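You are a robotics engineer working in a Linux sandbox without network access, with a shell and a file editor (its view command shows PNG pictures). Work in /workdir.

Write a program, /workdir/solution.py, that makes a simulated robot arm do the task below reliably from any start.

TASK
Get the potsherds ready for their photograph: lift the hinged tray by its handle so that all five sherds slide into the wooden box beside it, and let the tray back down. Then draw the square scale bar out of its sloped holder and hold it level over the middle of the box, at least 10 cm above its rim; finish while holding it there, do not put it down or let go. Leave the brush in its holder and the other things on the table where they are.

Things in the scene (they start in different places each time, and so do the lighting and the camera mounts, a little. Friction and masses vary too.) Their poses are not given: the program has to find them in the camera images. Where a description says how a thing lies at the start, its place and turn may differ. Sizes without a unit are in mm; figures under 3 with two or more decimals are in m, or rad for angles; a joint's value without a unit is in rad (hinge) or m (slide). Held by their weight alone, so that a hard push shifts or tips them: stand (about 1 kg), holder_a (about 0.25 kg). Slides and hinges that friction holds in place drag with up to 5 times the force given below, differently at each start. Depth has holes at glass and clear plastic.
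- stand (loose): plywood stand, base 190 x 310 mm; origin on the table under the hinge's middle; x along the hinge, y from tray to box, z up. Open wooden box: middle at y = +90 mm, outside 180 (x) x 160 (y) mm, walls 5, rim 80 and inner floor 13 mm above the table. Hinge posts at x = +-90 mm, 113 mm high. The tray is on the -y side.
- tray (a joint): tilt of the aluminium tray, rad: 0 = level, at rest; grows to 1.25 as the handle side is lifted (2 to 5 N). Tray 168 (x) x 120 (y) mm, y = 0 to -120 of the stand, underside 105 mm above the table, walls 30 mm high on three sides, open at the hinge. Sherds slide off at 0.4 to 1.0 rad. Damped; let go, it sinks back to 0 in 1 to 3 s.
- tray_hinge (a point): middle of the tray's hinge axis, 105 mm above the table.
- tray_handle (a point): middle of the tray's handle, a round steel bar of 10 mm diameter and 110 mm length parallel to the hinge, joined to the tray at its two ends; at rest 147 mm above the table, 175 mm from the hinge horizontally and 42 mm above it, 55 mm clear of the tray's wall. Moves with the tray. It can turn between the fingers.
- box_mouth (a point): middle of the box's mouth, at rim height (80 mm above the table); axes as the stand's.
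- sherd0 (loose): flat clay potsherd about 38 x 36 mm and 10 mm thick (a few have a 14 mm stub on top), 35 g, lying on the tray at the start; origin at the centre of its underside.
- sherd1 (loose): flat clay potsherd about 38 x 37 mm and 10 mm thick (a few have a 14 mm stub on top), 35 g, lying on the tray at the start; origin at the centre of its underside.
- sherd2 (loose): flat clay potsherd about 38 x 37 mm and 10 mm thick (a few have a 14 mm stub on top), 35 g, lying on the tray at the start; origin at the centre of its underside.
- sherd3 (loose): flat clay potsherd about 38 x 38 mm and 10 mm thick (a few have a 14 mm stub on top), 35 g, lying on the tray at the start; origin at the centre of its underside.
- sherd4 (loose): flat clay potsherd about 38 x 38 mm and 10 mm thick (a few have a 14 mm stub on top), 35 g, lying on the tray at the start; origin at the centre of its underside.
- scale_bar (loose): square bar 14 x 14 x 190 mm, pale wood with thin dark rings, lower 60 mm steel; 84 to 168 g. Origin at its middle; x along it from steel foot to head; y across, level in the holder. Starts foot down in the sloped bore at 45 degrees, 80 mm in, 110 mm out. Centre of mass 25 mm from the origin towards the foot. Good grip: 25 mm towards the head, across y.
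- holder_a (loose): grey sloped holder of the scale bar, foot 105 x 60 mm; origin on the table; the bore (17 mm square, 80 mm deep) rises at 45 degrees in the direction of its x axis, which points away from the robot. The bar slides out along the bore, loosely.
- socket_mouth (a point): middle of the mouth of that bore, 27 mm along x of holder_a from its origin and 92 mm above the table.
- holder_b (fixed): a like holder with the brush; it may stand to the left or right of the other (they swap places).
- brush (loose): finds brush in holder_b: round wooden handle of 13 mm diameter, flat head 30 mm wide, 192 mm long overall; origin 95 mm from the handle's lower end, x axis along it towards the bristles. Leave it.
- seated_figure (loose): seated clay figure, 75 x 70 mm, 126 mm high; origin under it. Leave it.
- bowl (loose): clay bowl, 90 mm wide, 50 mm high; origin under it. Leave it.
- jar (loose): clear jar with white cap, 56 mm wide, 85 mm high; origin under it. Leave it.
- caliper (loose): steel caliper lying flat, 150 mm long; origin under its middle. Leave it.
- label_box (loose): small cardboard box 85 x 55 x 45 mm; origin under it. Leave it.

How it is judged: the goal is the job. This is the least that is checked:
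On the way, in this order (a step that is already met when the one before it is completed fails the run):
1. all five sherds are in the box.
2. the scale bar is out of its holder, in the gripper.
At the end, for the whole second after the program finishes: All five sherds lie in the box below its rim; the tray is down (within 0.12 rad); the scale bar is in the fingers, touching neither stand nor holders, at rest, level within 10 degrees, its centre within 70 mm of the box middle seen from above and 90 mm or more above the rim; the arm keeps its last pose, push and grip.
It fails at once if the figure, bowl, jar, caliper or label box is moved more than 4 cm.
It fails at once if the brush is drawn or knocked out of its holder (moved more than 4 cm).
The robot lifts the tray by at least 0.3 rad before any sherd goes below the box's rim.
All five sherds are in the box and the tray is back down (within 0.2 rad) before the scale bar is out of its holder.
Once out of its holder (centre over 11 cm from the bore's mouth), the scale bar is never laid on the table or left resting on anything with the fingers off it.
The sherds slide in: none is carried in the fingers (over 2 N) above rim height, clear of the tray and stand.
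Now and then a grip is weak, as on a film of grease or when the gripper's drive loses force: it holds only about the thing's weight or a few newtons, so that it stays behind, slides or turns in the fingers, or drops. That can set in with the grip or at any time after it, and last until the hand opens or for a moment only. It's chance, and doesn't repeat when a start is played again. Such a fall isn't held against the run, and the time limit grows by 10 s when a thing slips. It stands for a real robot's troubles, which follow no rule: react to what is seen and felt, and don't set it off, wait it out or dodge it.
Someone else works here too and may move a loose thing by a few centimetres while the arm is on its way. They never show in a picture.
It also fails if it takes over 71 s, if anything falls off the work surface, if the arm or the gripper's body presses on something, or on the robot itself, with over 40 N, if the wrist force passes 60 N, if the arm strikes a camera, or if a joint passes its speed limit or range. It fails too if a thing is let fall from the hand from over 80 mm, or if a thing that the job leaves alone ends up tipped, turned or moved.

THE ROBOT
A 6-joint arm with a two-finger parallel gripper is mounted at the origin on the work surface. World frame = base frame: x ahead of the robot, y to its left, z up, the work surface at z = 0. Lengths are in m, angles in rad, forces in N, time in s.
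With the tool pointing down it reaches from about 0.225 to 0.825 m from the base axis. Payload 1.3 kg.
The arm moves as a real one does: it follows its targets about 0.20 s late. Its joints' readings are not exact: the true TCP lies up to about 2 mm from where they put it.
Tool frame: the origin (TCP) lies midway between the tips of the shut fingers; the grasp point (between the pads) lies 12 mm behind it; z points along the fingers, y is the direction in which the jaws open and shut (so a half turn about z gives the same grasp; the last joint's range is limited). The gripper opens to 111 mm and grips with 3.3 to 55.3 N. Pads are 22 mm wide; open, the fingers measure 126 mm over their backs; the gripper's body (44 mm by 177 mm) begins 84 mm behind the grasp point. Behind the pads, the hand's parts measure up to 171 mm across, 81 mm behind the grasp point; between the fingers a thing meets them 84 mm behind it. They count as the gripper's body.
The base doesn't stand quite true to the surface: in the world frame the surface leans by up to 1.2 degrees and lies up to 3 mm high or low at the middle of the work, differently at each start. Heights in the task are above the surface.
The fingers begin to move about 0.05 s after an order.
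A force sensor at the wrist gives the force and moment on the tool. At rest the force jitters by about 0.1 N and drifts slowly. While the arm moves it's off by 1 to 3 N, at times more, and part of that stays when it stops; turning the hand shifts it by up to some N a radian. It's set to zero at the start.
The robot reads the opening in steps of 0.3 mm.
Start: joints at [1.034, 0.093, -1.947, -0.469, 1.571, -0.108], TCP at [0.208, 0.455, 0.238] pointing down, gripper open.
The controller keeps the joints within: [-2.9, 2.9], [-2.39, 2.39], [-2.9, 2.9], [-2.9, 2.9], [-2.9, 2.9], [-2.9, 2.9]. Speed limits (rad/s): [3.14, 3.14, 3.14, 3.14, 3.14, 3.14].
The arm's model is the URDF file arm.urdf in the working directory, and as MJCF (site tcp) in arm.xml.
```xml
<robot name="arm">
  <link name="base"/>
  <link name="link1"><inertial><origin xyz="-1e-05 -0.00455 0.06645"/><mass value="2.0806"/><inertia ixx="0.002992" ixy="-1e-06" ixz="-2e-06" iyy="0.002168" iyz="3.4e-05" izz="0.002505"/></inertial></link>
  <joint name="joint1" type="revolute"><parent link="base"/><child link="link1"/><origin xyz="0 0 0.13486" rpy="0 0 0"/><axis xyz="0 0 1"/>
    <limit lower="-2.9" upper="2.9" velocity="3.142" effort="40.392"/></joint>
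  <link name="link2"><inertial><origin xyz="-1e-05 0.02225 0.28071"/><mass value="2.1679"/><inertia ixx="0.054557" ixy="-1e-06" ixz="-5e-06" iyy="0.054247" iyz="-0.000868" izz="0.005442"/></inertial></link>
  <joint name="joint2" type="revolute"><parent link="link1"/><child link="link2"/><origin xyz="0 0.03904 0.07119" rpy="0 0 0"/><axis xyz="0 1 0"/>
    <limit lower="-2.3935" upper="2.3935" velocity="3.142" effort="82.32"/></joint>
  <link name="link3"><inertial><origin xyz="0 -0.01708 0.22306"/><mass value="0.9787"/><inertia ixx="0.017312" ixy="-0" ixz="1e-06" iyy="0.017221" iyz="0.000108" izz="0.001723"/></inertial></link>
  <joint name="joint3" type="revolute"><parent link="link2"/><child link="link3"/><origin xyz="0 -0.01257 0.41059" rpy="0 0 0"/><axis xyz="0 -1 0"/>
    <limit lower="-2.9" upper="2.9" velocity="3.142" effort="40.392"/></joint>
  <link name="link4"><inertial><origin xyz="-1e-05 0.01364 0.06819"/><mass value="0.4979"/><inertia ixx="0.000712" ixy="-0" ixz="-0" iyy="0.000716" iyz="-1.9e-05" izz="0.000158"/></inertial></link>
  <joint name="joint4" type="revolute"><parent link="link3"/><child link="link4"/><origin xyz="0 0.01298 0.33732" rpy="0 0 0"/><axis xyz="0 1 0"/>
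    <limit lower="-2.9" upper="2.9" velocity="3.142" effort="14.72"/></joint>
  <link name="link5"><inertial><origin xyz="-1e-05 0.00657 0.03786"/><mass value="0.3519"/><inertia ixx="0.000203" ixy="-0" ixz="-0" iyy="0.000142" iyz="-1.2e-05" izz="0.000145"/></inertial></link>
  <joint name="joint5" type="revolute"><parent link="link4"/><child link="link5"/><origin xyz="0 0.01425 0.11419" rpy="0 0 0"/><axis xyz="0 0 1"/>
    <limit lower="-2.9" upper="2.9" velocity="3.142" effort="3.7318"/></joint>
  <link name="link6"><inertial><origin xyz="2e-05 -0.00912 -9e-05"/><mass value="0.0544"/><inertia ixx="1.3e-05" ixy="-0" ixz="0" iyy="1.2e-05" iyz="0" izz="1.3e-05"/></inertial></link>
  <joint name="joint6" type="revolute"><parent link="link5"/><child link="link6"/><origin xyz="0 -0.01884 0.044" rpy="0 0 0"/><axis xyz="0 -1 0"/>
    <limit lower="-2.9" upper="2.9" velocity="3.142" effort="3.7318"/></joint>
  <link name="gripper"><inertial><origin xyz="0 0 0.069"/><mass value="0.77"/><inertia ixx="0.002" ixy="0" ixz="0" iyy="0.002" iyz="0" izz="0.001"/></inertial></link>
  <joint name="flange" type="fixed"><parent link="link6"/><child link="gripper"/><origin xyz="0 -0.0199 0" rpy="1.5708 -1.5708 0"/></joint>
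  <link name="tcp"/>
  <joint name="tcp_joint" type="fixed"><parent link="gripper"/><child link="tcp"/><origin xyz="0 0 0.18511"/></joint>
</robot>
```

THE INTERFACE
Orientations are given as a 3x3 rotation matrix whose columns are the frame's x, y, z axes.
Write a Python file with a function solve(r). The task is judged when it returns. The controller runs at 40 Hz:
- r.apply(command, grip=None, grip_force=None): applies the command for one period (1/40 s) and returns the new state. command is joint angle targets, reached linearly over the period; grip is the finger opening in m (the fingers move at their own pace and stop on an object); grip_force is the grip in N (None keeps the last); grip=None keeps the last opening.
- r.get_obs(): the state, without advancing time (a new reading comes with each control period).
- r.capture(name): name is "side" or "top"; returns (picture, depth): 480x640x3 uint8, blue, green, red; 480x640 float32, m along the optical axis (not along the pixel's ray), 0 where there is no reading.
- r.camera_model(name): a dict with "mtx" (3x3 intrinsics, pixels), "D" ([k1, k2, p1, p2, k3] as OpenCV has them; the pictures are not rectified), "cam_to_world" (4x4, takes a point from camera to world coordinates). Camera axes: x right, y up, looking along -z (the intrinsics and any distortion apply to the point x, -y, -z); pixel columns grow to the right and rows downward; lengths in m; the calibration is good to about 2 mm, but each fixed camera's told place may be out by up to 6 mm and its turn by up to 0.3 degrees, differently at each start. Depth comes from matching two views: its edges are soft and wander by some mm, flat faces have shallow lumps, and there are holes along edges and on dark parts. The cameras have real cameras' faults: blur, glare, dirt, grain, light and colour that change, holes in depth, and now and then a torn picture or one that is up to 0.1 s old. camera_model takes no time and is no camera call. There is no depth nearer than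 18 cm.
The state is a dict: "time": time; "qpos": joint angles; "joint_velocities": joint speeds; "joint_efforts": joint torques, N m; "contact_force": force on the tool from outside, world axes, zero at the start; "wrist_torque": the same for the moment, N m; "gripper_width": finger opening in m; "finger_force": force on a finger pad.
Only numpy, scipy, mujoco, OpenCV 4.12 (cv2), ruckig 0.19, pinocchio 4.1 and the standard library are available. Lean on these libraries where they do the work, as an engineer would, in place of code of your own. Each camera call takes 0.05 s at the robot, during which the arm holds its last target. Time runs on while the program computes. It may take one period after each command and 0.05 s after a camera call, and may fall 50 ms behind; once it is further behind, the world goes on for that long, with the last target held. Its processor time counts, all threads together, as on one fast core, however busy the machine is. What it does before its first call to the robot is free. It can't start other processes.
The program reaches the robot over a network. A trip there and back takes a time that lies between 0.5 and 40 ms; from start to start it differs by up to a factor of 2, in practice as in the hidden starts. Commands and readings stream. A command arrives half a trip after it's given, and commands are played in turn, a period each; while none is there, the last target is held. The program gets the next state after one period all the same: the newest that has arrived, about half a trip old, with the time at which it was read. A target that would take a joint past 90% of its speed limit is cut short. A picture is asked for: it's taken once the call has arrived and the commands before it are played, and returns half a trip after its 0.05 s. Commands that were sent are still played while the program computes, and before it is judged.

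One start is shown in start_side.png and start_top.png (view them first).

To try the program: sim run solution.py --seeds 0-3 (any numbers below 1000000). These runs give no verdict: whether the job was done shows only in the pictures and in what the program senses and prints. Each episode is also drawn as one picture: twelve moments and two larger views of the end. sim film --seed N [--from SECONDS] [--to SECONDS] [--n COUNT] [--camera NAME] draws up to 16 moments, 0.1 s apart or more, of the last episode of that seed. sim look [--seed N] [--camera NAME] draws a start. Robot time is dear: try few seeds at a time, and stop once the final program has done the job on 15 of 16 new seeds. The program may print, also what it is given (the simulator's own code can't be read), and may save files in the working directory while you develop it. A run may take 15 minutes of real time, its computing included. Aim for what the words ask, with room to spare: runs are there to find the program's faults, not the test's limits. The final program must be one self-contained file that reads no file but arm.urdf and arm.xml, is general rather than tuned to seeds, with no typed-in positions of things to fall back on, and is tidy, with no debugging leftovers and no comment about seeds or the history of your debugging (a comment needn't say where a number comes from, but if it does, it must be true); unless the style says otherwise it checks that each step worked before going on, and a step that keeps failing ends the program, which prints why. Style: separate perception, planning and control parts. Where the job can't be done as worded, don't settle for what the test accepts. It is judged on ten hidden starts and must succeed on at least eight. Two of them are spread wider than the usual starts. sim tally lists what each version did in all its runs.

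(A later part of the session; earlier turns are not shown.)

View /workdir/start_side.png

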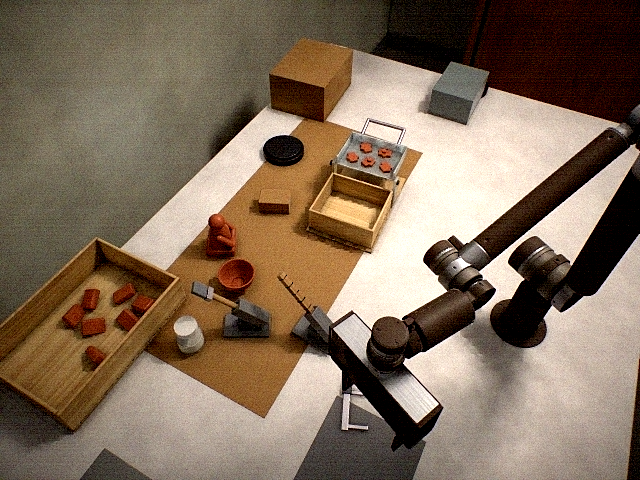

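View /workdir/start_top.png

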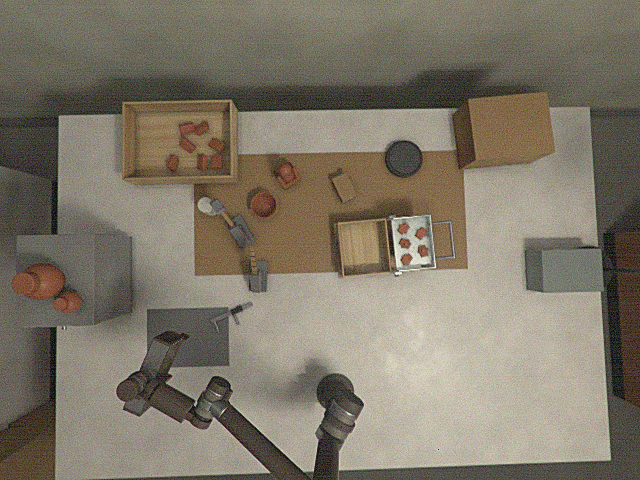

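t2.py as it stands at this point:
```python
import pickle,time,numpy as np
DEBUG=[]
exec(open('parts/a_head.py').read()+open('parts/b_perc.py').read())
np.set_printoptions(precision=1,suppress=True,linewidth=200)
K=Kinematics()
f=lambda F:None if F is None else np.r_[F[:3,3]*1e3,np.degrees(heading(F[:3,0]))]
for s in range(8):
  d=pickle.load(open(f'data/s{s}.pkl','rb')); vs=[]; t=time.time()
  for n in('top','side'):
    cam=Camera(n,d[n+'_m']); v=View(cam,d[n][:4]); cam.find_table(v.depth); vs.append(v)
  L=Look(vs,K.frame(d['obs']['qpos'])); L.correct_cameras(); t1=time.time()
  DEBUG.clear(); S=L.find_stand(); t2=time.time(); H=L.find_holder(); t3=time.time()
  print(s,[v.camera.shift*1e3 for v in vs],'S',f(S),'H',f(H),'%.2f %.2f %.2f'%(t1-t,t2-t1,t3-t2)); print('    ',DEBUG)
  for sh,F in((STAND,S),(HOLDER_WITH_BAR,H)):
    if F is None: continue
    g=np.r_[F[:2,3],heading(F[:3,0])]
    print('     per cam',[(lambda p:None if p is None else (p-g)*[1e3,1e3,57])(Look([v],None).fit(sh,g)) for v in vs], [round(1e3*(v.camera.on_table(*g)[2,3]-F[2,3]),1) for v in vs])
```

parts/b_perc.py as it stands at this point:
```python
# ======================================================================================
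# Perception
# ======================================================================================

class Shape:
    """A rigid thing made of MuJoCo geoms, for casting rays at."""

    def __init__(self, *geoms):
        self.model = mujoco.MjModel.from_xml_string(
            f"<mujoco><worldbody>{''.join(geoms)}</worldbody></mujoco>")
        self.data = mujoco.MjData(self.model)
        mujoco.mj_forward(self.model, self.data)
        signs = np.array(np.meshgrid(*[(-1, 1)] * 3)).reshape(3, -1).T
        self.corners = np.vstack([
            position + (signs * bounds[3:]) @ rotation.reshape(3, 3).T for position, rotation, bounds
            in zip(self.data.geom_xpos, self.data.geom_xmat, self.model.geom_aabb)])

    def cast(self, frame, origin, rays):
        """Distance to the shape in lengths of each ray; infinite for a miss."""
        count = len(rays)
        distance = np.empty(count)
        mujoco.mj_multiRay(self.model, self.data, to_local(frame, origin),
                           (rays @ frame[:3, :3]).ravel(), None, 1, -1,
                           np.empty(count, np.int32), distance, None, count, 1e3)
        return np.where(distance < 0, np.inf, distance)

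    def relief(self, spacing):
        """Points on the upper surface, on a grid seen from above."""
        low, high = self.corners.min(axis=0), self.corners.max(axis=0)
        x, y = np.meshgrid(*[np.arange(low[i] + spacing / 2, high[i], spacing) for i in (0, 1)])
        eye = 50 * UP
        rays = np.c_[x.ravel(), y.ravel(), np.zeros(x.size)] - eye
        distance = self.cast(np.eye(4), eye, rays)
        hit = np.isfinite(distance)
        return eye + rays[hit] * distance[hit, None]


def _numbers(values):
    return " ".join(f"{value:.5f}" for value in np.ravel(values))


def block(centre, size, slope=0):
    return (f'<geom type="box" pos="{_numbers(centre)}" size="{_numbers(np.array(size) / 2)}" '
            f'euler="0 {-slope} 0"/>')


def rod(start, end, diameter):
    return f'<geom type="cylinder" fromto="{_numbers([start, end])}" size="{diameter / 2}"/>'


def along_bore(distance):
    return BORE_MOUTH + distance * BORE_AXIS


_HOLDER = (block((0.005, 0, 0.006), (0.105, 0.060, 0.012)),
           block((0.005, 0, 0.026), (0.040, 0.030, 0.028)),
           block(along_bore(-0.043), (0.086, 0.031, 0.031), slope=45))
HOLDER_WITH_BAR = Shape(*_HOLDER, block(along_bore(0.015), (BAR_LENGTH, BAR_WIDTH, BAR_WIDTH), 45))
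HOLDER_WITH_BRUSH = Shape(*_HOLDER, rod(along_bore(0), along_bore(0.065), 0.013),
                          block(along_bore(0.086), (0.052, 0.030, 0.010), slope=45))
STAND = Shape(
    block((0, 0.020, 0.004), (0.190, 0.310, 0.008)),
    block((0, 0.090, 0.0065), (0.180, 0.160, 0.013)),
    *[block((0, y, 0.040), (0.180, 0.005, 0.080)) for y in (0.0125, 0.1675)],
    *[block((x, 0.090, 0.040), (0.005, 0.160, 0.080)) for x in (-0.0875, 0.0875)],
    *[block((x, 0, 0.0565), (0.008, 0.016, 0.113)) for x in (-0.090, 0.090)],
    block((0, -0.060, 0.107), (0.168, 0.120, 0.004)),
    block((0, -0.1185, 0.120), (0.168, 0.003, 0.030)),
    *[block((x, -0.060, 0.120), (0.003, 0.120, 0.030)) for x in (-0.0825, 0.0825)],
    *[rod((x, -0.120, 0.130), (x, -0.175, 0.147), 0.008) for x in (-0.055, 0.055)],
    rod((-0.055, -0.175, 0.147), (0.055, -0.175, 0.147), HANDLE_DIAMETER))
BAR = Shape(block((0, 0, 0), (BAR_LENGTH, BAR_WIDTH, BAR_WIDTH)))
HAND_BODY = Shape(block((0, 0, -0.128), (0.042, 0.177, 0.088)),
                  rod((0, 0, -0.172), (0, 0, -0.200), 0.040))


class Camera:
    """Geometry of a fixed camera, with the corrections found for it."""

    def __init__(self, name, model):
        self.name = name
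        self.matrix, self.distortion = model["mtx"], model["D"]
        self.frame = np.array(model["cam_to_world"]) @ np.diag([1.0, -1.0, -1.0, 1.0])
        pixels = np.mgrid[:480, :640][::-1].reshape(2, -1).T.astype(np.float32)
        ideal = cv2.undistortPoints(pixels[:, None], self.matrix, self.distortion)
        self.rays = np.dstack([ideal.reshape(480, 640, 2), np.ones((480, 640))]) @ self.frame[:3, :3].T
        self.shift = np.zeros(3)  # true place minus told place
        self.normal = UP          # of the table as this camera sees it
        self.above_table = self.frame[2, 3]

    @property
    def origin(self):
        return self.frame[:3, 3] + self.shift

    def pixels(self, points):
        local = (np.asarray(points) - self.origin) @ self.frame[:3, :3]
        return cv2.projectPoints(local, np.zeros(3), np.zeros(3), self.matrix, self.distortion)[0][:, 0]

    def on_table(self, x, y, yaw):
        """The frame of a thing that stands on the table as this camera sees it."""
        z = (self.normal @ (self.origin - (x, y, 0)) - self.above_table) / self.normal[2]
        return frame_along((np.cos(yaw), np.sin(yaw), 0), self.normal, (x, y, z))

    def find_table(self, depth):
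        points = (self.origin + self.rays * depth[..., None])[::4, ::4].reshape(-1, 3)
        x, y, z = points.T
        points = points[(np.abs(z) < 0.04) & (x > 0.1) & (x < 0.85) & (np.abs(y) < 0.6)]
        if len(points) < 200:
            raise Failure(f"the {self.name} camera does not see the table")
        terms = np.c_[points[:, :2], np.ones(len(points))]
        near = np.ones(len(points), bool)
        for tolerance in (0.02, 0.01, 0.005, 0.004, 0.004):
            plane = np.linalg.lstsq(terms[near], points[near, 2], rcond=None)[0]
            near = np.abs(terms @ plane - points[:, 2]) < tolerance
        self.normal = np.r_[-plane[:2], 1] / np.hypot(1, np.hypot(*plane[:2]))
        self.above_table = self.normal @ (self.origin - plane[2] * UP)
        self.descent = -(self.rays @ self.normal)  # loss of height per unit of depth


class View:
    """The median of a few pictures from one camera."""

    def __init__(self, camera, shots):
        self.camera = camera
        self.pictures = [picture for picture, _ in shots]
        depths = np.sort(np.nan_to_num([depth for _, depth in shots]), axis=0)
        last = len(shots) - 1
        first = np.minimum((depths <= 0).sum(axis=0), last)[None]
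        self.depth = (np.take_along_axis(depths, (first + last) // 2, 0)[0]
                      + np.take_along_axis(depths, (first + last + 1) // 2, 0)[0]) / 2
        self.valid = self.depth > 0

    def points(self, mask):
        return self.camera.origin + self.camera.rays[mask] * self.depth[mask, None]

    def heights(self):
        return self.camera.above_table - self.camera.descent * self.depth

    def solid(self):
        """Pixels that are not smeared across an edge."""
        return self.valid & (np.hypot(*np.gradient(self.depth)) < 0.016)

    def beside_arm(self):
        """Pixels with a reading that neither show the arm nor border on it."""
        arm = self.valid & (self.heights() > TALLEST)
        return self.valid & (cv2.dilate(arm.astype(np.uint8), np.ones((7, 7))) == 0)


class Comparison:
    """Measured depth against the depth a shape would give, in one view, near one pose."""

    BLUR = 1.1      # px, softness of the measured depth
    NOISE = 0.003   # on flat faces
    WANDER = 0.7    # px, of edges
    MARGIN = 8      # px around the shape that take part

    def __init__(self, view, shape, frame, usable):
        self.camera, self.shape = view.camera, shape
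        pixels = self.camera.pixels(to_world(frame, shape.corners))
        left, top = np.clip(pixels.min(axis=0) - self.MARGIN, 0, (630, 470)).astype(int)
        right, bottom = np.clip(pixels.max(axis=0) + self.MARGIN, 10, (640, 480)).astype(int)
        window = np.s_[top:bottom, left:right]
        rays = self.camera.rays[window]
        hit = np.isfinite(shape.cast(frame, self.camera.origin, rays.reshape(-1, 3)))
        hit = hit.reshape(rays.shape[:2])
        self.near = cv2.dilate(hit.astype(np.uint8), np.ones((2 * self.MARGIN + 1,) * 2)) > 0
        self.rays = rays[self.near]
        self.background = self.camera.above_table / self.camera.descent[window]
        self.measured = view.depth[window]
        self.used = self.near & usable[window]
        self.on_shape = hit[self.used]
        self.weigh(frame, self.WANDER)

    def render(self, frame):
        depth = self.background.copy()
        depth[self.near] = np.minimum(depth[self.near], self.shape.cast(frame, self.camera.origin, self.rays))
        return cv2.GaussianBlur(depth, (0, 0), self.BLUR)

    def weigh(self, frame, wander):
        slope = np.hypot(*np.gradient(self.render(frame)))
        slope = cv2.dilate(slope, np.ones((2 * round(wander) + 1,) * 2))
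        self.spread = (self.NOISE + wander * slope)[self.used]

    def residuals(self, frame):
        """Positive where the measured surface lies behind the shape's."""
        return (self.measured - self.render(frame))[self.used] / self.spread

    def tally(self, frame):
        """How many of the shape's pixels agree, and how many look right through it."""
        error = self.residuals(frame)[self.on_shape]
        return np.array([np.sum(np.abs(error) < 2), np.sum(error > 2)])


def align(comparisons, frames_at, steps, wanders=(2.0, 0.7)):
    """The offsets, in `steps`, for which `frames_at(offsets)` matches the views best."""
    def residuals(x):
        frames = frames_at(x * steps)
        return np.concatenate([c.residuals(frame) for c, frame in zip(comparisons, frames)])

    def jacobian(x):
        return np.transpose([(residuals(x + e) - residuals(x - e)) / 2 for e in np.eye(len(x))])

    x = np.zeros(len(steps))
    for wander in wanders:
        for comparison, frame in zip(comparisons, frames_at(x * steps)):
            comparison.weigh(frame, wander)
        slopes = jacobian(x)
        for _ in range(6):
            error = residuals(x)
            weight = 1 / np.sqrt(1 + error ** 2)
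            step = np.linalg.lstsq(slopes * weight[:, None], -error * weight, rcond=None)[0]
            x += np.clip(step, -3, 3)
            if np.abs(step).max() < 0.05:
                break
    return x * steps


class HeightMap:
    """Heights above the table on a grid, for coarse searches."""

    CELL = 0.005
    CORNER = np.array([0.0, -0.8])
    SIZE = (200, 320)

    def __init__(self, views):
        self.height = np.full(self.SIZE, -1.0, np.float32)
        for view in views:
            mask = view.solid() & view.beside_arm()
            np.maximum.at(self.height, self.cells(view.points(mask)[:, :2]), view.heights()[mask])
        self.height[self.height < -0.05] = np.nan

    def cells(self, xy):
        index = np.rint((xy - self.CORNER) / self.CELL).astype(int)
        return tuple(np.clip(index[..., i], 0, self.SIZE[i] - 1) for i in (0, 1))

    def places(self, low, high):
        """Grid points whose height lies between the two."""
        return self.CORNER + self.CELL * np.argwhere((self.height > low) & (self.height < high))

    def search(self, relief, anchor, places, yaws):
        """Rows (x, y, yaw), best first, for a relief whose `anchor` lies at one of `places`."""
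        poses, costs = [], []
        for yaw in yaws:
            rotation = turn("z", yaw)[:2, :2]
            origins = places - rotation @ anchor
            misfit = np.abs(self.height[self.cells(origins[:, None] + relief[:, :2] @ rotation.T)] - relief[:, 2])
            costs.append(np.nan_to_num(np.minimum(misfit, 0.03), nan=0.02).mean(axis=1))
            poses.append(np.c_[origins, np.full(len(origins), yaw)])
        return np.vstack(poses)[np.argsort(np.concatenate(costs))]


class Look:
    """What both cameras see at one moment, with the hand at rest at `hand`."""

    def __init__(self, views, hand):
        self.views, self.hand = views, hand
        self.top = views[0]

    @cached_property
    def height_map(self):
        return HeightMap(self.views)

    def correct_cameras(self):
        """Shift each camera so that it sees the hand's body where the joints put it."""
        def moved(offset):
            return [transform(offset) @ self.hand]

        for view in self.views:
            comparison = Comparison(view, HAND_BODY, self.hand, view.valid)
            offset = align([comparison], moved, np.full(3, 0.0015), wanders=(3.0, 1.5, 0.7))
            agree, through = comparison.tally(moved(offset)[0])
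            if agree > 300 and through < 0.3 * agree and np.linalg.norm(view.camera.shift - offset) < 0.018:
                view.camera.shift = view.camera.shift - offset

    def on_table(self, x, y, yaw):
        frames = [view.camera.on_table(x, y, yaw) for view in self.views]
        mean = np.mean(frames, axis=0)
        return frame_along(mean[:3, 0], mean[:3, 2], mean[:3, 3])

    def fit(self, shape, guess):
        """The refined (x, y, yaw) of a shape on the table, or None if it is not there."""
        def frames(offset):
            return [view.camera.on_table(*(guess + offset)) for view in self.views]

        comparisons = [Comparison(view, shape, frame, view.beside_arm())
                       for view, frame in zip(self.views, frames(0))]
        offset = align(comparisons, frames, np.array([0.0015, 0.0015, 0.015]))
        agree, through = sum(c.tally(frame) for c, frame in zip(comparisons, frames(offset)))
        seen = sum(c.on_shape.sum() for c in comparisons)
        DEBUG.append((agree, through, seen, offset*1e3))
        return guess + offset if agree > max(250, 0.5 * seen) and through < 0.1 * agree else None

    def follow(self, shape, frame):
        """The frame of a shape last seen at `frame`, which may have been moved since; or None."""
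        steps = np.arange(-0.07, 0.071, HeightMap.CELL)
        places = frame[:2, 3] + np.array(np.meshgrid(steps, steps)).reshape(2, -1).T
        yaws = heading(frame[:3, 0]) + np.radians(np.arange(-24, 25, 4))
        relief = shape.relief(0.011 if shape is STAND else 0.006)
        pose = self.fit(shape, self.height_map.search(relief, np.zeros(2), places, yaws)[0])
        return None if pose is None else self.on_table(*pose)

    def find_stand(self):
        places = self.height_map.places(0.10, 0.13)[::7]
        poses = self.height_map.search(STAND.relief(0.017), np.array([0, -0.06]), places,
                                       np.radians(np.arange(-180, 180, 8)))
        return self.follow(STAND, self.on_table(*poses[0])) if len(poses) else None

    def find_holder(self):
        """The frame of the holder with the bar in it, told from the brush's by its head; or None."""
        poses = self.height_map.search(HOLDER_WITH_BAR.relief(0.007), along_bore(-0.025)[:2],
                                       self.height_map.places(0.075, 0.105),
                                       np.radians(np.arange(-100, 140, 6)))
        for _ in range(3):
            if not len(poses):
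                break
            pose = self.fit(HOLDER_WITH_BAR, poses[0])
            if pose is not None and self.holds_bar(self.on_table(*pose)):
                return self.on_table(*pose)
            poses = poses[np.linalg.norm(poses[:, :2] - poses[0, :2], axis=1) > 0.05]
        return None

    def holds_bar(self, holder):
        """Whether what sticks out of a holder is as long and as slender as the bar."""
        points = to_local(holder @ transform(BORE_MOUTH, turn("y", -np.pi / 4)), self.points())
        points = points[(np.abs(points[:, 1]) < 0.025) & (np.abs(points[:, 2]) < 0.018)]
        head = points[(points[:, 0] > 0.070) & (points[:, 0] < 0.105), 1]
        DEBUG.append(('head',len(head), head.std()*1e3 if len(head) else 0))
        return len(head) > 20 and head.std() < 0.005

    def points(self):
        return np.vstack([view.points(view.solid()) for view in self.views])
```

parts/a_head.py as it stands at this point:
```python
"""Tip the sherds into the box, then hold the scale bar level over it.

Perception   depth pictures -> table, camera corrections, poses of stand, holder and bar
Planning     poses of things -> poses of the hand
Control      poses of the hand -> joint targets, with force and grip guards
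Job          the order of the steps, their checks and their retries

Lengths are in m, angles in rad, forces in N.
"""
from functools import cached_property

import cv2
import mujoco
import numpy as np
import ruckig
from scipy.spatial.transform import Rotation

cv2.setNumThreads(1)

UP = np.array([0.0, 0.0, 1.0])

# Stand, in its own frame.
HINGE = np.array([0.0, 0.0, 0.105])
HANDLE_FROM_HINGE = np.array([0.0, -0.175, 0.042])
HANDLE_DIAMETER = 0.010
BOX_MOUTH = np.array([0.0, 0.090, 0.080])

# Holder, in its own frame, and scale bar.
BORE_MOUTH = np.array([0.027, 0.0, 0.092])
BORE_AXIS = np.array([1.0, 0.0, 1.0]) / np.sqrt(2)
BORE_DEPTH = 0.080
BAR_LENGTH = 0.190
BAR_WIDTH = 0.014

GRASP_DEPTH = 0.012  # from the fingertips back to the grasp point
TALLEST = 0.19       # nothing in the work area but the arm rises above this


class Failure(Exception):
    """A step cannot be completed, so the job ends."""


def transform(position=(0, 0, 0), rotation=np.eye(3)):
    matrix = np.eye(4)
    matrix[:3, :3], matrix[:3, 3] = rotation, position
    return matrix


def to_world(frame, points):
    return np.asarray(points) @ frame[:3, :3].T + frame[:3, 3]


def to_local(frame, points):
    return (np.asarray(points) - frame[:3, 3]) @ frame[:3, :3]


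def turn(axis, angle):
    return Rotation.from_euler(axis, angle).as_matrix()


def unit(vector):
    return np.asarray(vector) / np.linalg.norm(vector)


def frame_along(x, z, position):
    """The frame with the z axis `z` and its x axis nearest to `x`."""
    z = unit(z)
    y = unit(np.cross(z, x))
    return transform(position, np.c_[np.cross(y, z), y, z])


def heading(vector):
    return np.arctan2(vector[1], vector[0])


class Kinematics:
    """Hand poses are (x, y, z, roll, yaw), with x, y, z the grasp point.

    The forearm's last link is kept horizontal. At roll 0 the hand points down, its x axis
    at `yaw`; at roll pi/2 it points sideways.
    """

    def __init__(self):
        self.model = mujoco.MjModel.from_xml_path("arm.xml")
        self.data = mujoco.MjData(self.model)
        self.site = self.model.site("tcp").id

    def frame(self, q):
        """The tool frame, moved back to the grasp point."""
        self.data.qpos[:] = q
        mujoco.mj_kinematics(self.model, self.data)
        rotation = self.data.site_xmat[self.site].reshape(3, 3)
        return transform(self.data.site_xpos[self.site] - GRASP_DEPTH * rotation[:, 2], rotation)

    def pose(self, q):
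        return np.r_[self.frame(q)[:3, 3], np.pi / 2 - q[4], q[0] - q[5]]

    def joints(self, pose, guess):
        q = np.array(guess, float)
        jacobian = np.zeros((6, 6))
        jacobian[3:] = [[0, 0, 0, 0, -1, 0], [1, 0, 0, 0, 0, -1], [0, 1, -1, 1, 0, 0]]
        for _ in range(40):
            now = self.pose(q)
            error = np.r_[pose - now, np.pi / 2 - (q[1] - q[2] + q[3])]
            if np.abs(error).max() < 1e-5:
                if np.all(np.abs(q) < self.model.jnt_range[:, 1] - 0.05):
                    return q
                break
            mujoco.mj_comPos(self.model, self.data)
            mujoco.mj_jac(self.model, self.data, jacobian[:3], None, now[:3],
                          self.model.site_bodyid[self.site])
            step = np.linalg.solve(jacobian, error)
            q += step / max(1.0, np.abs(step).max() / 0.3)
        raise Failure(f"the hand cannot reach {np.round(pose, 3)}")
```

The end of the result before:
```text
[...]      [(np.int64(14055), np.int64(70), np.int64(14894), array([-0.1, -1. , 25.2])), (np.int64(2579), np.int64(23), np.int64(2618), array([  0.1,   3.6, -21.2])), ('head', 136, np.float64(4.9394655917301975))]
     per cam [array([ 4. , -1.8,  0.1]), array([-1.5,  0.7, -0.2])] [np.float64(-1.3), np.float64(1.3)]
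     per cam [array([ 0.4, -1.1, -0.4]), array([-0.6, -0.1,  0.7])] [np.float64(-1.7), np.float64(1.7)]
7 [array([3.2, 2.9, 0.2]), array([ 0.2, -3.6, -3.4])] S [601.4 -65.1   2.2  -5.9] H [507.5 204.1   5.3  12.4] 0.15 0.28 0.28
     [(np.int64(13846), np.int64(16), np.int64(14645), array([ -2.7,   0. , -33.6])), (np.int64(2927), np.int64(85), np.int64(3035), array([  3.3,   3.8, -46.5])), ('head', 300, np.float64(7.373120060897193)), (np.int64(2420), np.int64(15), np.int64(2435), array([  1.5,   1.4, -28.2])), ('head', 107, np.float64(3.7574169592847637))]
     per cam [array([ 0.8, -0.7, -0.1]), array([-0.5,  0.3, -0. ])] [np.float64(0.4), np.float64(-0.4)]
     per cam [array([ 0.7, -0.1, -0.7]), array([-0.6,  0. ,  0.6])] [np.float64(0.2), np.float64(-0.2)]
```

```bash
cd /workdir; python - <<'E'
s=open('parts/b_perc.py').read()
s=s.replace('''    x = np.zeros(len(steps))
''','''    # The cameras' placement errors outweigh their noise, so each view gets a like say.
    say = np.concatenate([np.full(len(c.on_shape), max(c.on_shape.sum(), 500) ** -0.5) for c in comparisons])
    x = np.zeros(len(steps))
''').replace('weight = 1 / np.sqrt','weight = say / np.sqrt')
i=s.index('    def holds_bar')
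s=s[:i]+'''    def holds_bar(self, holder):
        """Whether the pictures are explained better by the bar in a holder than by the brush."""
        misfit = np.zeros(2)
        for view in self.views:
            frame = view.camera.on_table(*holder[:2, 3], heading(holder[:3, 0]))
            bar, brush = (Comparison(view, shape, frame, view.beside_arm(), outline=HOLDER_WITH_BRUSH)
                          for shape in (HOLDER_WITH_BAR, HOLDER_WITH_BRUSH))
            bar.spread = brush.spread = np.maximum(bar.spread, brush.spread)
            misfit += [np.log1p(c.residuals(frame) ** 2).sum() for c in (bar, brush)]
        DEBUG.append(('misfit', misfit))
        return misfit[0] < misfit[1]

    def points(self):
        return np.vstack([view.points(view.solid()) for view in self.views])

    def tray_is_down(self, stand):
        x, y, z = to_local(stand, self.points()).T
        floor = z[(np.abs(x) < 0.065) & (y > -0.105) & (y < -0.070) & (z < TALLEST)]
        DEBUG.append(('tray', len(floor), np.percentile(floor, 25)*1e3 if len(floor) else 0))
        return len(floor) > 50 and abs(np.percentile(floor, 25) - 0.109) < 0.006

    def redness(self, stand, x_range, y_range, z):
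        """log(red / green) in the top picture over a level patch of the stand, on a 3 mm grid."""
        x, y = np.meshgrid(np.arange(*x_range, 0.003), np.arange(*y_range, 0.003))
        patch = to_world(stand, np.c_[x.ravel(), y.ravel(), np.full(x.size, z)])
        columns, rows = np.clip(np.rint(self.top.camera.pixels(patch)), 0, (639, 479)).astype(int).T
        colour = np.median([picture[rows, columns] for picture in self.top.pictures], axis=0)
        colour = cv2.blur(colour.reshape(*x.shape, 3), (3, 3)) + 5
        redness = np.log(colour[..., 2] / colour[..., 1])
        hidden = self.top.valid[rows, columns] & (self.top.heights()[rows, columns] > TALLEST)
        return np.where(hidden.reshape(x.shape), np.nan, redness)

    def sherds_on_tray(self, stand):
        """The red area on the tray, in sherds."""
        redness = self.redness(stand, (-0.074, 0.075), (-0.110, -0.003), 0.115)
        if np.isnan(redness).mean() > 0.1:
            raise Failure("the arm hides the tray")
        DEBUG.append(('red', np.nanpercentile(redness, [25,50,75,90,100])*100))
        return np.sum(redness > np.nanpercentile(redness, 25) + 0.25) * 0.003 ** 2 / SHERD_AREA

    def sherd_above_rim(self, stand):
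        """Where something lies on the box's rim or sticks out over it, or None."""
        points = to_local(stand, self.top.points(self.top.solid() & self.top.beside_arm()))
        x, y, z = points.T
        high = points[(np.abs(x) < 0.075) & (y > 0.012) & (y < 0.160) & (z > BOX_MOUTH[2] + 0.004)]
        DEBUG.append(('rim', len(high)))
        return to_world(stand, np.median(high, axis=0)) if len(high) > 12 else None

    def bar_drawn_by(self, holder):
        """How far the bar's head has come along the bore from its place at rest, or None if hidden."""
        x, y, z = to_local(holder @ transform(BORE_MOUTH, turn("y", -np.pi / 4)), self.points()).T
        rest = BAR_LENGTH - BORE_DEPTH
        reach = x[(np.abs(y) < 0.010) & (np.abs(z) < 0.012) & (x > rest - 0.03) & (x < rest + 0.07)]
        return np.sort(reach)[-4] - rest if len(reach) > 15 else None

    def bar_in_hand(self):
        """The frame of the bar between the fingers, or None."""
        points = self.points()
        x, y, z = to_local(self.hand, points).T
        fingers = (np.abs(x) < 0.022) & (z < 0.020)
        free = (np.abs(y) < 0.022) & (z > -0.075) & (np.hypot(x, z) < BAR_LENGTH) & ~fingers
        line = find_line(points[free], through=self.hand[:3, 3])
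        if line is None:
            return None
        near, far = sorted(line, key=lambda end: np.linalg.norm(end - self.hand[:3, 3]))
        axis = unit(near - far)
        return self.fit_bar(frame_along(np.cross(self.hand[:3, 1], np.cross(axis, self.hand[:3, 1])),
                                        self.hand[:3, 1], far + axis * BAR_LENGTH / 2))

    def fallen_bar(self, earlier, holder):
        """The frame of a bar that was not there in the `earlier` look, or None."""
        points = []
        for view, before in zip(self.views, earlier.views):
            risen = (before.depth - view.depth > 0.006) | ~before.beside_arm()
            points.append(view.points(risen & view.solid() & view.beside_arm() & (view.heights() > 0.007)
                                      & (view.heights() > np.where(before.beside_arm(), 0, 0.008))))
        points = np.vstack(points)
        x, y, z = to_local(holder, points).T
        on_holder = (np.abs(y) < 0.035) & (x > -0.055) & (x < 0.062)
        in_reach = (np.hypot(*points[:, :2].T) < 0.85) & (points[:, 0] > 0.1) & (np.abs(points[:, 1]) < 0.65)
        points = points[in_reach & ~on_holder]
        for _ in range(6):
            line = find_line(points)
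            if line is None:
                return None
            axis, middle = unit(line[1] - line[0]), line.mean(axis=0)
            bar = self.fit_bar(frame_along(axis, np.cross(axis, np.cross(UP, axis)), middle - 0.005 * UP))
            if bar is not None:
                return bar
            points = points[np.linalg.norm(np.cross(points - middle, axis), axis=1) > 0.015]
        return None

    def fit_bar(self, guess):
        def frames(offset):
            return [guess @ transform(offset[:3], turn("yz", offset[3:]))] * len(self.views)

        comparisons = [Comparison(view, BAR, guess, view.valid) for view in self.views]
        offset = align(comparisons, frames, np.array([0.003, 0.0015, 0.0015, 0.015, 0.015]))
        bar = frames(offset)[0]
        agree, through = sum(c.tally(bar) for c in comparisons)
        DEBUG.append(('bar', agree, through, offset*1e3))
        return bar if agree > 100 and through < 0.25 * agree else None


def find_line(points, through=None, radius=0.010):
    """The two ends of the best filled straight run of points no longer than the bar (RANSAC)."""
    if len(points) < 30:
        return None
    random = np.random.default_rng(0)
    points = random.permutation(points)[:3000]
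    best, best_score = None, 0
    for start in points[:300]:
        distance = np.linalg.norm(points - start, axis=1)
        partners = points[(distance > 0.04) & (distance < BAR_LENGTH)]
        if not len(partners):
            continue
        axis = unit(random.choice(partners) - start)
        if through is not None and np.linalg.norm(np.cross(through - start, axis)) > 0.03:
            continue
        along = (points - start) @ axis
        across = np.sqrt(np.maximum(distance ** 2 - along ** 2, 0))
        close = distance < BAR_LENGTH
        on_line = close & (across < radius)
        filled = len(np.unique(np.floor(along[on_line] / 0.005)))
        score = filled * on_line.sum() / np.sum(close & (across < 2 * radius))
        if score > best_score:
            best, best_score = points[on_line], score
    if best_score < 10:
        return None
    axis, middle = cv2.fitLine(best.astype(np.float32), cv2.DIST_HUBER, 0.004, 1e-4, 1e-3).reshape(2, 3)
    return middle + np.outer(np.percentile((best - middle) @ axis, (1, 99)), axis)


class Eyes:
    def __init__(self, robot, kinematics):
        self.robot, self.kinematics = robot, kinematics
        self.cameras = [Camera(name, robot.camera_model(name)) for name in ("top", "side")]
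        self.table_known = False

    def look(self, shots=3):
        views = [View(camera, [self.robot.capture(camera.name) for _ in range(shots)])
                 for camera in self.cameras]
        if not self.table_known:
            for view in views:
                view.camera.find_table(view.depth)
            self.table_known = True
        look = Look(views, self.kinematics.frame(self.robot.get_obs()["qpos"]))
        look.correct_cameras()
        return look


'''
s=s.replace('''frame, usable):
        self.camera, self.shape = view.camera, shape
        pixels = self.camera.pixels(to_world(frame, shape.corners))''','''frame, usable, outline=None):
        self.camera, self.shape = view.camera, shape
        outline = outline or shape
        pixels = self.camera.pixels(to_world(frame, outline.corners))''').replace('np.isfinite(shape.cast(frame, self.camera.origin, rays.res','np.isfinite(outline.cast(frame, self.camera.origin, rays.res')
open('parts/b_perc.py','w').write(s)
s=open('parts/a_head.py').read()
s=s.replace('''BOX_MOUTH = np.array([0.0, 0.090, 0.080])
''','''BOX_MOUTH = np.array([0.0, 0.090, 0.080])
SHERD_AREA = 0.001
''')
open('parts/a_head.py','w').write(s)
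E
cat > parts/c_plan.py <<'E'
# ======================================================================================
# Planning
# ======================================================================================

OPENING = 0.044        # of the jaws on the way to a grasp
HOVER = 0.065          # above a grasp, for the last look at it
TRAVEL_HEIGHT = 0.26   # of the grasp point with the hand empty
CARRY_HEIGHT = 0.30    # of the grasp point with the bar; the sideways hand clears the brush
BAR_GRIP_AT = 0.038    # along the bar from the bore's mouth
DRAW_TO_CHECK = 0.040  # half of the bar's foot is then still in the bore
DRAW_CLEAR = 0.105


def hand_down(point, yaw):
    """Pointing down, with the half turn that keeps the last joint nearest its middle."""
    ahead = heading(point)
    return np.r_[point, 0.0, ahead + (yaw - ahead + np.pi / 2) % np.pi - np.pi / 2]


def shifted(pose, offset):
    return pose + np.r_[offset, 0.0, 0.0]


def at_height(pose, z):
    return shifted(pose, (z - pose[2]) * UP)


def handle_grasp(stand):
    """Jaws across the handle, deep enough for it to creep as it turns between the pads."""
    return hand_down(to_world(stand, HINGE + HANDLE_FROM_HINGE - 0.005 * UP), heading(stand[:3, 0]))


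def handle_travel(stand, tilt):
    """The handle's displacement from rest at a tilt of the tray, and its direction of travel."""
    arm = stand[:3, :3] @ turn("x", -tilt) @ HANDLE_FROM_HINGE
    return arm - stand[:3, :3] @ HANDLE_FROM_HINGE, unit(np.cross(arm, stand[:3, 0]))


def bar_grasp(holder):
    return hand_down(to_world(holder, along_bore(BAR_GRIP_AT)), heading(holder[:3, 0]))


def bar_drawn(grasp, holder, distance):
    return shifted(grasp, distance * holder[:3, :3] @ BORE_AXIS)


def fallen_bar_grasp(bar, look):
    """The grasp nearest the bar's middle for which fingers and hand have room."""
    points = look.points()
    points = points[(np.linalg.norm(points - bar[:3, 3], axis=1) < 0.25) & (points[:, 2] < TALLEST)]
    points = points[np.linalg.norm(to_local(bar, points)[:, 1:], axis=1) > 0.014]
    grasps, costs = [], []
    for offset in np.arange(-0.05, 0.051, 0.01):
        point = to_world(bar, (offset, 0, 0))
        table = look.on_table(*point[:2], 0)[2, 3]
        point[2] = max(point[2], table + GRASP_DEPTH + 0.002)
        grasp = hand_down(point, heading(bar[:3, 0]))
        x, y, z = np.abs(local := (points - point) @ turn("z", grasp[4])).T
        z = local[:, 2]
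        at_fingers = (x < 0.016) & (y < OPENING / 2 + 0.012 + 0.2 * np.maximum(z, 0)) & (z > 0.005 - GRASP_DEPTH)
        at_body = (x < 0.027) & (y < 0.093) & (z > 0.075)
        grasps.append(grasp)
        costs.append(np.sum(at_fingers | at_body) + 200 * abs(offset))
    return grasps[np.argmin(costs)]


def display_pose(stand, bar_middle, kinematics, guess):
    """Hand sideways with the jaws above one another, and the bar's middle over the box's.

    The pads are then horizontal, so the bar is level at whatever angle it crosses them, and
    the hand is beside the box. `bar_middle` is in the hand's frame.
    """
    target = to_world(stand, BOX_MOUTH * (1, 1, 0) + CARRY_HEIGHT * UP)
    pose = np.r_[target, np.pi / 2, heading(target)]
    for _ in range(5):
        guess = kinematics.joints(pose, guess)
        pose[4] = guess[0]
        pose[:2] = (target - turn("z", pose[4]) @ SIDEWAYS @ bar_middle)[:2]
    return pose


E
cat > parts/d_ctrl.py <<'E'
# ======================================================================================
# Control
# ======================================================================================

PERIOD = 1 / 40


class Blocked(Exception):
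    """The hand met more force than the motion should need."""


class Slipped(Exception):
    """The fingers no longer hold what they should."""


class Pace:
    """Speed and acceleration limits of a motion, and the force at which it gives up."""

    def __init__(self, speed, acceleration, turn_rate, force_limit):
        self.velocity = [speed] * 3 + [turn_rate] * 2
        self.acceleration = [acceleration] * 3 + [2.5 * turn_rate] * 2
        self.force_limit = force_limit


TRAVEL = Pace(0.50, 1.2, 1.4, 20.0)
CARRY = Pace(0.30, 0.8, 1.3, 15.0)
DRAW = Pace(0.12, 0.5, 0.5, 10.0)
APPROACH = Pace(0.07, 0.4, 0.5, 6.0)


class Arm:
    def __init__(self, robot, kinematics):
        self.robot, self.kinematics = robot, kinematics
        self.state = robot.get_obs()
        self.opening, self.grip_force = None, None
        self.held_width = None
        self.generator = ruckig.Ruckig(5, PERIOD)
        self.stop_here()

    def stop_here(self):
        """Take the measured pose as the target."""
        self.q = np.array(self.state["qpos"])
        self.pose = self.kinematics.pose(self.q)
        self.velocity = self.acceleration = np.zeros(5)

    @property
    def force(self):
        return np.array(self.state["contact_force"])

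    def send(self, pose):
        self.q = self.kinematics.joints(pose, self.q)
        self.pose = np.array(pose)
        self.state = self.robot.apply(self.q, grip=self.opening, grip_force=self.grip_force)
        if self.held_width and self.state["gripper_width"] < 0.6 * self.held_width:
            self.held_width = None
            raise Slipped

    def guard(self, extra_force, limit):
        if np.linalg.norm(extra_force) > limit:
            self.stop_here()
            raise Blocked

    def move(self, goal, pace, blend=0.0):
        """Go to `goal`; with `blend`, return that far before it, so that the next move flows on."""
        plan, step = ruckig.InputParameter(5), ruckig.OutputParameter(5)
        plan.current_position, plan.target_position = self.pose, goal
        plan.current_velocity, plan.current_acceleration = self.velocity, self.acceleration
        plan.max_velocity, plan.max_acceleration = pace.velocity, pace.acceleration
        plan.max_jerk = [8 * limit for limit in pace.acceleration]
        plan.synchronization = ruckig.Synchronization.Phase
        self.generator.reset()
        force_before = self.force
        while True:
            working = self.generator.update(plan, step) == ruckig.Result.Working
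            step.pass_to_input(plan)
            self.velocity, self.acceleration = step.new_velocity, step.new_acceleration
            self.send(np.array(step.new_position))
            self.guard(self.force - force_before, pace.force_limit)
            if not working or np.linalg.norm(goal[:3] - self.pose[:3]) < blend:
                return

    def brake(self):
        self.move(self.pose + 0.15 * np.array(self.velocity), TRAVEL)

    def wait(self, seconds):
        for _ in range(round(seconds / PERIOD)):
            self.send(self.pose)

    def settle(self):
        """Wait until the arm has caught up with its target."""
        self.wait(0.2)
        for _ in range(20):
            lag = np.linalg.norm(self.kinematics.pose(self.state["qpos"])[:3] - self.pose[:3])
            if lag < 0.0015 and np.abs(self.state["joint_velocities"]).max() < 0.02:
                return
            self.send(self.pose)

    def open(self, wait=0.4):
        self.held_width, self.opening = None, OPENING
        self.wait(wait)

    def grip(self, width, force):
        """Close gently, then firmly, on a thing of a known width."""
        self.opening, self.grip_force = 0.0, 8.0
        self.wait(0.45)
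        self.grip_force = force
        self.wait(0.25)
        if not 0.7 * width < self.state["gripper_width"] < 1.5 * width or self.state["finger_force"] < 0.4 * force:
            raise Slipped
        self.held_width = width

    def tilt_tray(self, stand, start, end, seconds, unloaded):
        """Take the handle along its circle, yielding to force across that path."""
        steps = round(seconds / PERIOD)
        rest = shifted(self.pose, -handle_travel(stand, start)[0])
        for i in range(1, steps + 1):
            tilt = start + (end - start) * (1 - np.cos(np.pi * i / steps)) / 2
            travel, direction = handle_travel(stand, tilt)
            load = self.force - unloaded
            across = load - (load @ direction) * direction
            excess = max(0.0, 1 - 2.5 / max(np.linalg.norm(across), 1e-6)) * across
            rest = shifted(rest, np.clip(0.002 * excess, -0.015, 0.015) * PERIOD)
            self.send(shifted(rest, travel))
            self.guard(load, 20.0)


E
cat > parts/e_job.py <<'E'
# ======================================================================================
# Job
# ======================================================================================

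ATTEMPTS = 4
POUR_TILTS = (1.14, 1.20)  # first try, further tries; the hinge stops at 1.25
HANDLE_GRIP = 20.0
BAR_GRIP = 50.0


class Job:
    def __init__(self, robot):
        self.kinematics = Kinematics()
        self.arm = Arm(robot, self.kinematics)
        self.eyes = Eyes(robot, self.kinematics)
        self.lookout = self.arm.pose.copy()  # the start pose leaves the work area in view
        self.stand = self.holder = self.before_bar = None

    def report(self, text):
        print(f"{self.arm.state['time']:5.1f} s  {text}")

    def run(self):
        self.survey()
        self.pour_sherds()
        self.show_bar()

    def look(self):
        self.arm.settle()
        return self.eyes.look()

    def travel(self, goal):
        """Up, across and down to `goal`."""
        arm = self.arm
        if np.linalg.norm(goal[:2] - arm.pose[:2]) > 0.06:
            if arm.pose[2] < TRAVEL_HEIGHT - 0.03:
                arm.move(at_height(arm.pose, TRAVEL_HEIGHT), TRAVEL, blend=0.03)
            arm.move(at_height(goal, max(goal[2], TRAVEL_HEIGHT)), TRAVEL, blend=0.03)
        arm.move(goal, CARRY)

    def back_off(self):
        """Let go and rise clear."""
        self.arm.held_width = None
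        self.arm.brake()
        self.arm.open()
        self.arm.move(at_height(self.arm.pose, min(self.arm.pose[2] + HOVER, 0.34)), DRAW)

    def survey(self):
        """Find the stand and the bar's holder with the arm out of the way."""
        for _ in range(ATTEMPTS):
            self.travel(self.lookout)
            look = self.look()
            self.stand, self.holder = look.find_stand(), look.find_holder()
            if self.stand is not None and self.holder is not None:
                return
        raise Failure("cannot find " + ("the stand" if self.stand is None else "the scale bar"))

    def reach(self, shape, frame, plan_grasp):
        """Put the open jaws round a thing, following it if it is moved. Returns its frame."""
        self.arm.opening = OPENING
        for _ in range(2 * ATTEMPTS):
            hover = shifted(plan_grasp(frame), HOVER * UP)
            self.travel(hover)
            seen = self.look().follow(shape, frame)
            if seen is None:
                self.report("lost sight of it; looking again from the side")
                self.travel(self.lookout)
                seen = self.look().follow(shape, frame)
                frame = frame if seen is None else seen
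                continue
            frame, grasp = seen, plan_grasp(seen)
            if np.linalg.norm(grasp[:2] - hover[:2]) > 0.012:
                self.report("it has been moved; following")
                continue
            self.arm.move(shifted(grasp, (HOVER - 0.015) * UP), DRAW, blend=0.008)
            self.arm.move(grasp, APPROACH)
            seen = self.look().follow(shape, frame)
            if seen is None or np.linalg.norm(plan_grasp(seen)[:2] - grasp[:2]) < 0.006:
                return frame
            self.report("it has been moved; following")
            frame = seen
            self.arm.move(hover, DRAW)
        raise Failure("cannot get the jaws into place")

    def pour_sherds(self):
        poured = 0
        for _ in range(ATTEMPTS):
            try:
                self.tip_tray(POUR_TILTS[min(poured, 1)])
                poured += 1
            except Slipped:
                self.report("the handle is not held")
            except Blocked:
                self.report("the hand met resistance at the tray")
            self.back_off()
            look = self.wait_for_tray()
            left = look.sherds_on_tray(self.stand)
            if left < 0.25:
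                if look.sherd_above_rim(self.stand) is not None:
                    raise Failure("a sherd is stuck on the rim of the box")
                self.before_bar = look
                self.report("the tray is empty and down")
                return
            self.report(f"about {left:.0f} sherds are still on the tray")
        raise Failure("cannot empty the tray")

    def tip_tray(self, tilt):
        self.stand = self.reach(STAND, self.stand, handle_grasp)
        unloaded = self.arm.force
        self.arm.grip(HANDLE_DIAMETER, HANDLE_GRIP)
        self.arm.tilt_tray(self.stand, 0.0, tilt, 3.5, unloaded)
        self.arm.tilt_tray(self.stand, tilt, tilt, 0.8, unloaded)
        self.arm.tilt_tray(self.stand, tilt, 0.03, 2.8, unloaded)
        self.arm.wait(0.2)

    def wait_for_tray(self):
        """A look in which the tray is down, with the hand drawn back from it."""
        beside = shifted(handle_grasp(self.stand), HOVER * UP - 0.04 * self.stand[:3, 1])
        self.arm.move(at_height(beside, self.arm.pose[2]), CARRY)
        for _ in range(2 * ATTEMPTS):
            look = self.look()
            stand = look.follow(STAND, self.stand)
            if stand is not None and look.tray_is_down(stand):
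                self.stand = stand
                return look
        raise Failure("the tray does not come down")

    def show_bar(self):
        take = self.draw_bar
        for _ in range(ATTEMPTS + 1):
            try:
                if self.hold_over_box(take()):
                    self.report("holding the scale bar level over the box")
                    return
                raise Failure("cannot bring the scale bar level over the box")
            except Slipped:
                self.report("the scale bar is not held")
            except Blocked:
                self.report("the hand met resistance at the scale bar")
            take = self.recover()
        raise Failure("cannot keep hold of the scale bar")

    def recover(self):
        """Let go, and return the way to take the bar from where it is now."""
        self.back_off()
        if self.arm.pose[3] < 0.1 and self.bar_is_home(self.look()):
            return self.draw_bar
        self.travel(self.lookout)
        return self.draw_bar if self.bar_is_home(self.look()) else self.pick_up_bar

    def bar_is_home(self, look):
        holder = look.follow(HOLDER_WITH_BAR, self.holder)
        if holder is None or look.bar_drawn_by(holder) is None:
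            return False
        self.holder = holder
        return True

    def draw_bar(self):
        """Draw the bar along the bore. Returns its middle in the hand's frame."""
        arm = self.arm
        self.holder = self.reach(HOLDER_WITH_BAR, self.holder, bar_grasp)
        grasp = arm.pose
        middle = to_local(self.kinematics.frame(arm.q),
                          to_world(self.holder, along_bore(BAR_LENGTH / 2 - BORE_DEPTH)))
        arm.grip(BAR_WIDTH, BAR_GRIP)
        arm.move(bar_drawn(grasp, self.holder, DRAW_TO_CHECK), DRAW)
        drawn = self.look().bar_drawn_by(self.holder)
        DEBUG.append(('drawn', drawn))
        if drawn is not None and drawn < DRAW_TO_CHECK - 0.015:
            raise Slipped
        arm.move(bar_drawn(grasp, self.holder, DRAW_CLEAR), DRAW, blend=0.008)
        return middle

    def pick_up_bar(self):
        """Pick up a fallen bar. Returns its middle in the hand's frame."""
        for _ in range(ATTEMPTS):
            look = self.look()
            bar = look.fallen_bar(self.before_bar, self.holder)
            if bar is not None:
                break
        else:
            raise Failure("cannot find the fallen scale bar")
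        grasp = fallen_bar_grasp(bar, look)
        self.travel(at_height(grasp, max(grasp[2] + HOVER, 0.15)))
        self.arm.move(shifted(grasp, 0.03 * UP), DRAW, blend=0.01)
        self.arm.move(grasp, APPROACH)
        self.arm.settle()
        self.arm.grip(BAR_WIDTH, BAR_GRIP)
        return to_local(self.kinematics.frame(self.arm.q), bar[:3, 3])

    def hold_over_box(self, middle):
        """Carry the bar over the box and correct until it is seen to be in place."""
        arm = self.arm
        arm.move(at_height(arm.pose, CARRY_HEIGHT), CARRY, blend=0.04)
        for _ in range(ATTEMPTS):
            arm.move(display_pose(self.stand, middle, self.kinematics, arm.q), CARRY)
            look = self.look()
            arm.wait(0.1)
            stand, bar = look.follow(STAND, self.stand), look.bar_in_hand()
            self.stand = self.stand if stand is None else stand
            if bar is None:
                continue
            middle = to_local(look.hand, bar[:3, 3])
            miss = to_local(self.stand, bar[:3, 3]) - BOX_MOUTH
            slope = np.arcsin(abs(bar[:3, 0] @ self.stand[:3, 2]))
            DEBUG.append(('final', miss*1e3, np.degrees(slope), middle*1e3, stand is not None))
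            if np.hypot(*miss[:2]) < 0.015 and miss[2] > 0.11 and slope < np.radians(6):
                arm.wait(0.1)
                return True
        return False


def solve(r):
    job = Job(r)
    try:
        job.run()
    except (Failure, Blocked) as reason:
        job.report(f"stopped: {str(reason) or 'the arm met resistance in free space'}")
E
python - <<'E'
import numpy as np
exec(open('parts/a_head.py').read())
K=Kinematics(); q=K.joints(np.array([.5,0,.3,np.pi/2,0]),[1.034, 0.093, -1.947, -0.469, 1.571, -0.108]); q=K.joints(np.array([.5,0,.3,np.pi/2,q[0]]),q); print(q); print((turn('z',-q[0])@K.frame(q)[:3,:3]).round(3))
E
sed -i 's/^    for sh,F in((STAND.*/&/' t2.py; sed -i "s/t3=time.time()/t3=time.time(); DEBUG.append((L.sherds_on_tray(S),L.tray_is_down(S),L.sherd_above_rim(S),L.bar_drawn_by(H)))/" t2.py; python t2.py | grep -v 'per cam' | sed 's/np.int64//g;s/np.float64//g;s/array//g'
```

```text
[ 3.21826697e-01  3.59594570e-01 -2.24811576e+00 -1.03691401e+00
 -5.55111512e-17  1.73809692e-10]
[[ 1. -0.  0.]
 [ 0. -0. -1.]
 [ 0.  1. -0.]]
0 [([-6.3, -3.2, -2.7]), ([ 1.5, -0.6,  3.7])] S [ 615.3 -177.1   -1.8  -11.3] H [474.  466.9   7.   33.2] 0.17 0.27 0.17
     [((13349), (6), (14086), ([-2.2, -0.8, 12.6])), ((3191), (44), (3237), ([ 1.9,  1.9, 20.3])), ('misfit', ([2297. , 2889.7])), ('red', ([ 0.6,  1.3, 23.1, 39. , 47.3])), ('tray', 944, (108.71929369368625)), ('rim', 0), ((3.807), np.True_, None, (-0.002735057727597315))]
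1 [([ 4. , -7.9,  0.2]), ([-0.3,  0.5,  2.4])] S [533.2 -29.4  -1.9  10.5] H [330.7 358.2   2.   39.3] 0.15 0.26 0.16
     [((13060), (22), (14282), ([ -4.3,   1.9, -26.6])), ((2615), (4), (2621), ([-2. , -1. , 22.2])), ('misfit', ([1475.6, 2131.3])), ('red', ([-5.4, -4.7, 21.2, 40.4, 48.6])), ('tray', 1111, (106.95791083081377)), ('rim', 0), ((4.167), np.True_, None, (-0.0019729891251409754))]
2 [([-5.6, -1.1, -3.8]), ([-6.9, -6.2, -0.4])] S [ 479.7 -111.    -1.9   -9.4] H [515.5 408.6   6.3  26.4] 0.14 0.26 0.16
     [((13531), (14), (14240), ([ -2.7,   0.3, -24.4])), ((2773), (39), (2817), ([3.9, 2.6, 7.9])), ('misfit', ([2544. , 3026.7])), ('red', ([-0.1,  2.4, 31.2, 45.3, 52.5])), ('tray', 916, (108.7150397672175)), ('rim', 0), ((4.608), np.True_, None, (-0.0026553669893829013))]
3 [([-0.3,  2.8, -2.1]), ([-0.8, -1.4,  1.4])] S [492.9 -36.3  -2.3   1.7] H [460.1 256.5  -2.4  56.5] 0.13 0.25 0.18
     [((14049), (5), (14844), ([ 2.1, -1.1, 29.2])), ((2948), (30), (2994), ([  2.8,   3.5, -49.5])), ('misfit', ([1814.1, 1300.2])), ((2168), (0), (2168), ([ -0.5,  -0.3, -96.9])), ('misfit', ([1700.6, 2119.9])), ('red', ([-0.3,  0.9, 27.9, 41.6, 47. ])), ('tray', 1066, (107.3832893305124)), ('rim', 0), ((4.32), np.True_, None, (-0.002605548515893799))]
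4 [([ 2.2, -1.2,  2.7]), ([0.1, 0.7, 3.2])] S [603.5 -99.1   1.3  -9.9] H [429.  408.2   2.4  14.9] 0.13 0.26 0.16
     [((13120), (22), (14182), ([ -4. ,  -2.8, -33.2])), ((2887), (3), (2890), ([  2.8,   1.3, -88.9])), ('misfit', ([1521. , 2258.2])), ('red', ([ 4.4,  6. , 27.2, 44.6, 53.2])), ('tray', 922, (107.87046718052494)), ('rim', 0), ((3.852), np.True_, None, (-0.004520708147942323))]
5 [([-2.2,  0.3, -0.1]), ([ 0.3, -0.3, -0.7])] S [ 595.1 -183.2   -4.8   -5.4] H [514.2 166.5   1.7  34.2] 0.13 0.26 0.20
     [((12749), (80), (13524), ([ -4.1,   2. , -23.7])), ((2901), (107), (3027), ([  2.6,   3.1, -13.1])), ('misfit', ([2411.5, 1797.6])), ((2315), (8), (2323), ([  1.5,   2.3, -66.4])), ('misfit', ([1918.6, 2299.6])), ('red', ([-7.4, -6. , 26.7, 37.5, 42.7])), ('tray', 1003, (107.4654897537169)), ('rim', 0), ((4.878), np.True_, None, (-0.004363087072463204))]
6 [([4. , 0.8, 0.6]), ([-0.9, -5.8, -4.7])] S [620.1 -41.5   4.1  -2.4] H [458.7 266.9   6.1  42.4] 0.14 0.25 0.15
     [((14056), (26), (14894), ([ 0.9, -1.3, 27.7])), ((2578), (24), (2618), ([  0.4,   3.4, -27.6])), ('misfit', ([3611. , 4062.1])), ('red', ([ 3.2,  5.1, 32.9, 50.1, 58.7])), ('tray', 938, (107.86555434164063)), ('rim', 0), ((4.455), np.True_, None, (-0.002229526338315038))]
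7 [([3.2, 2.9, 0.2]), ([ 0.2, -3.6, -3.4])] S [601.6 -65.2   2.2  -5.9] H [507.7 204.1   5.4  12. ] 0.13 0.25 0.19
     [((13845), (16), (14645), ([ -2.6,  -0.1, -33.5])), ((2934), (78), (3035), ([  3.1,   3.8, -45.7])), ('misfit', ([3302.9, 2881.8])), ((2419), (16), (2435), ([  1.8,   1.4, -34.8])), ('misfit', ([2238.2, 2746.4])), ('red', ([-0.4,  0.5, 31.2, 45.2, 50.8])), ('tray', 965, (108.5594601410916)), ('rim', 0), ((4.5), np.True_, None, (-0.006521798983884455))]
```

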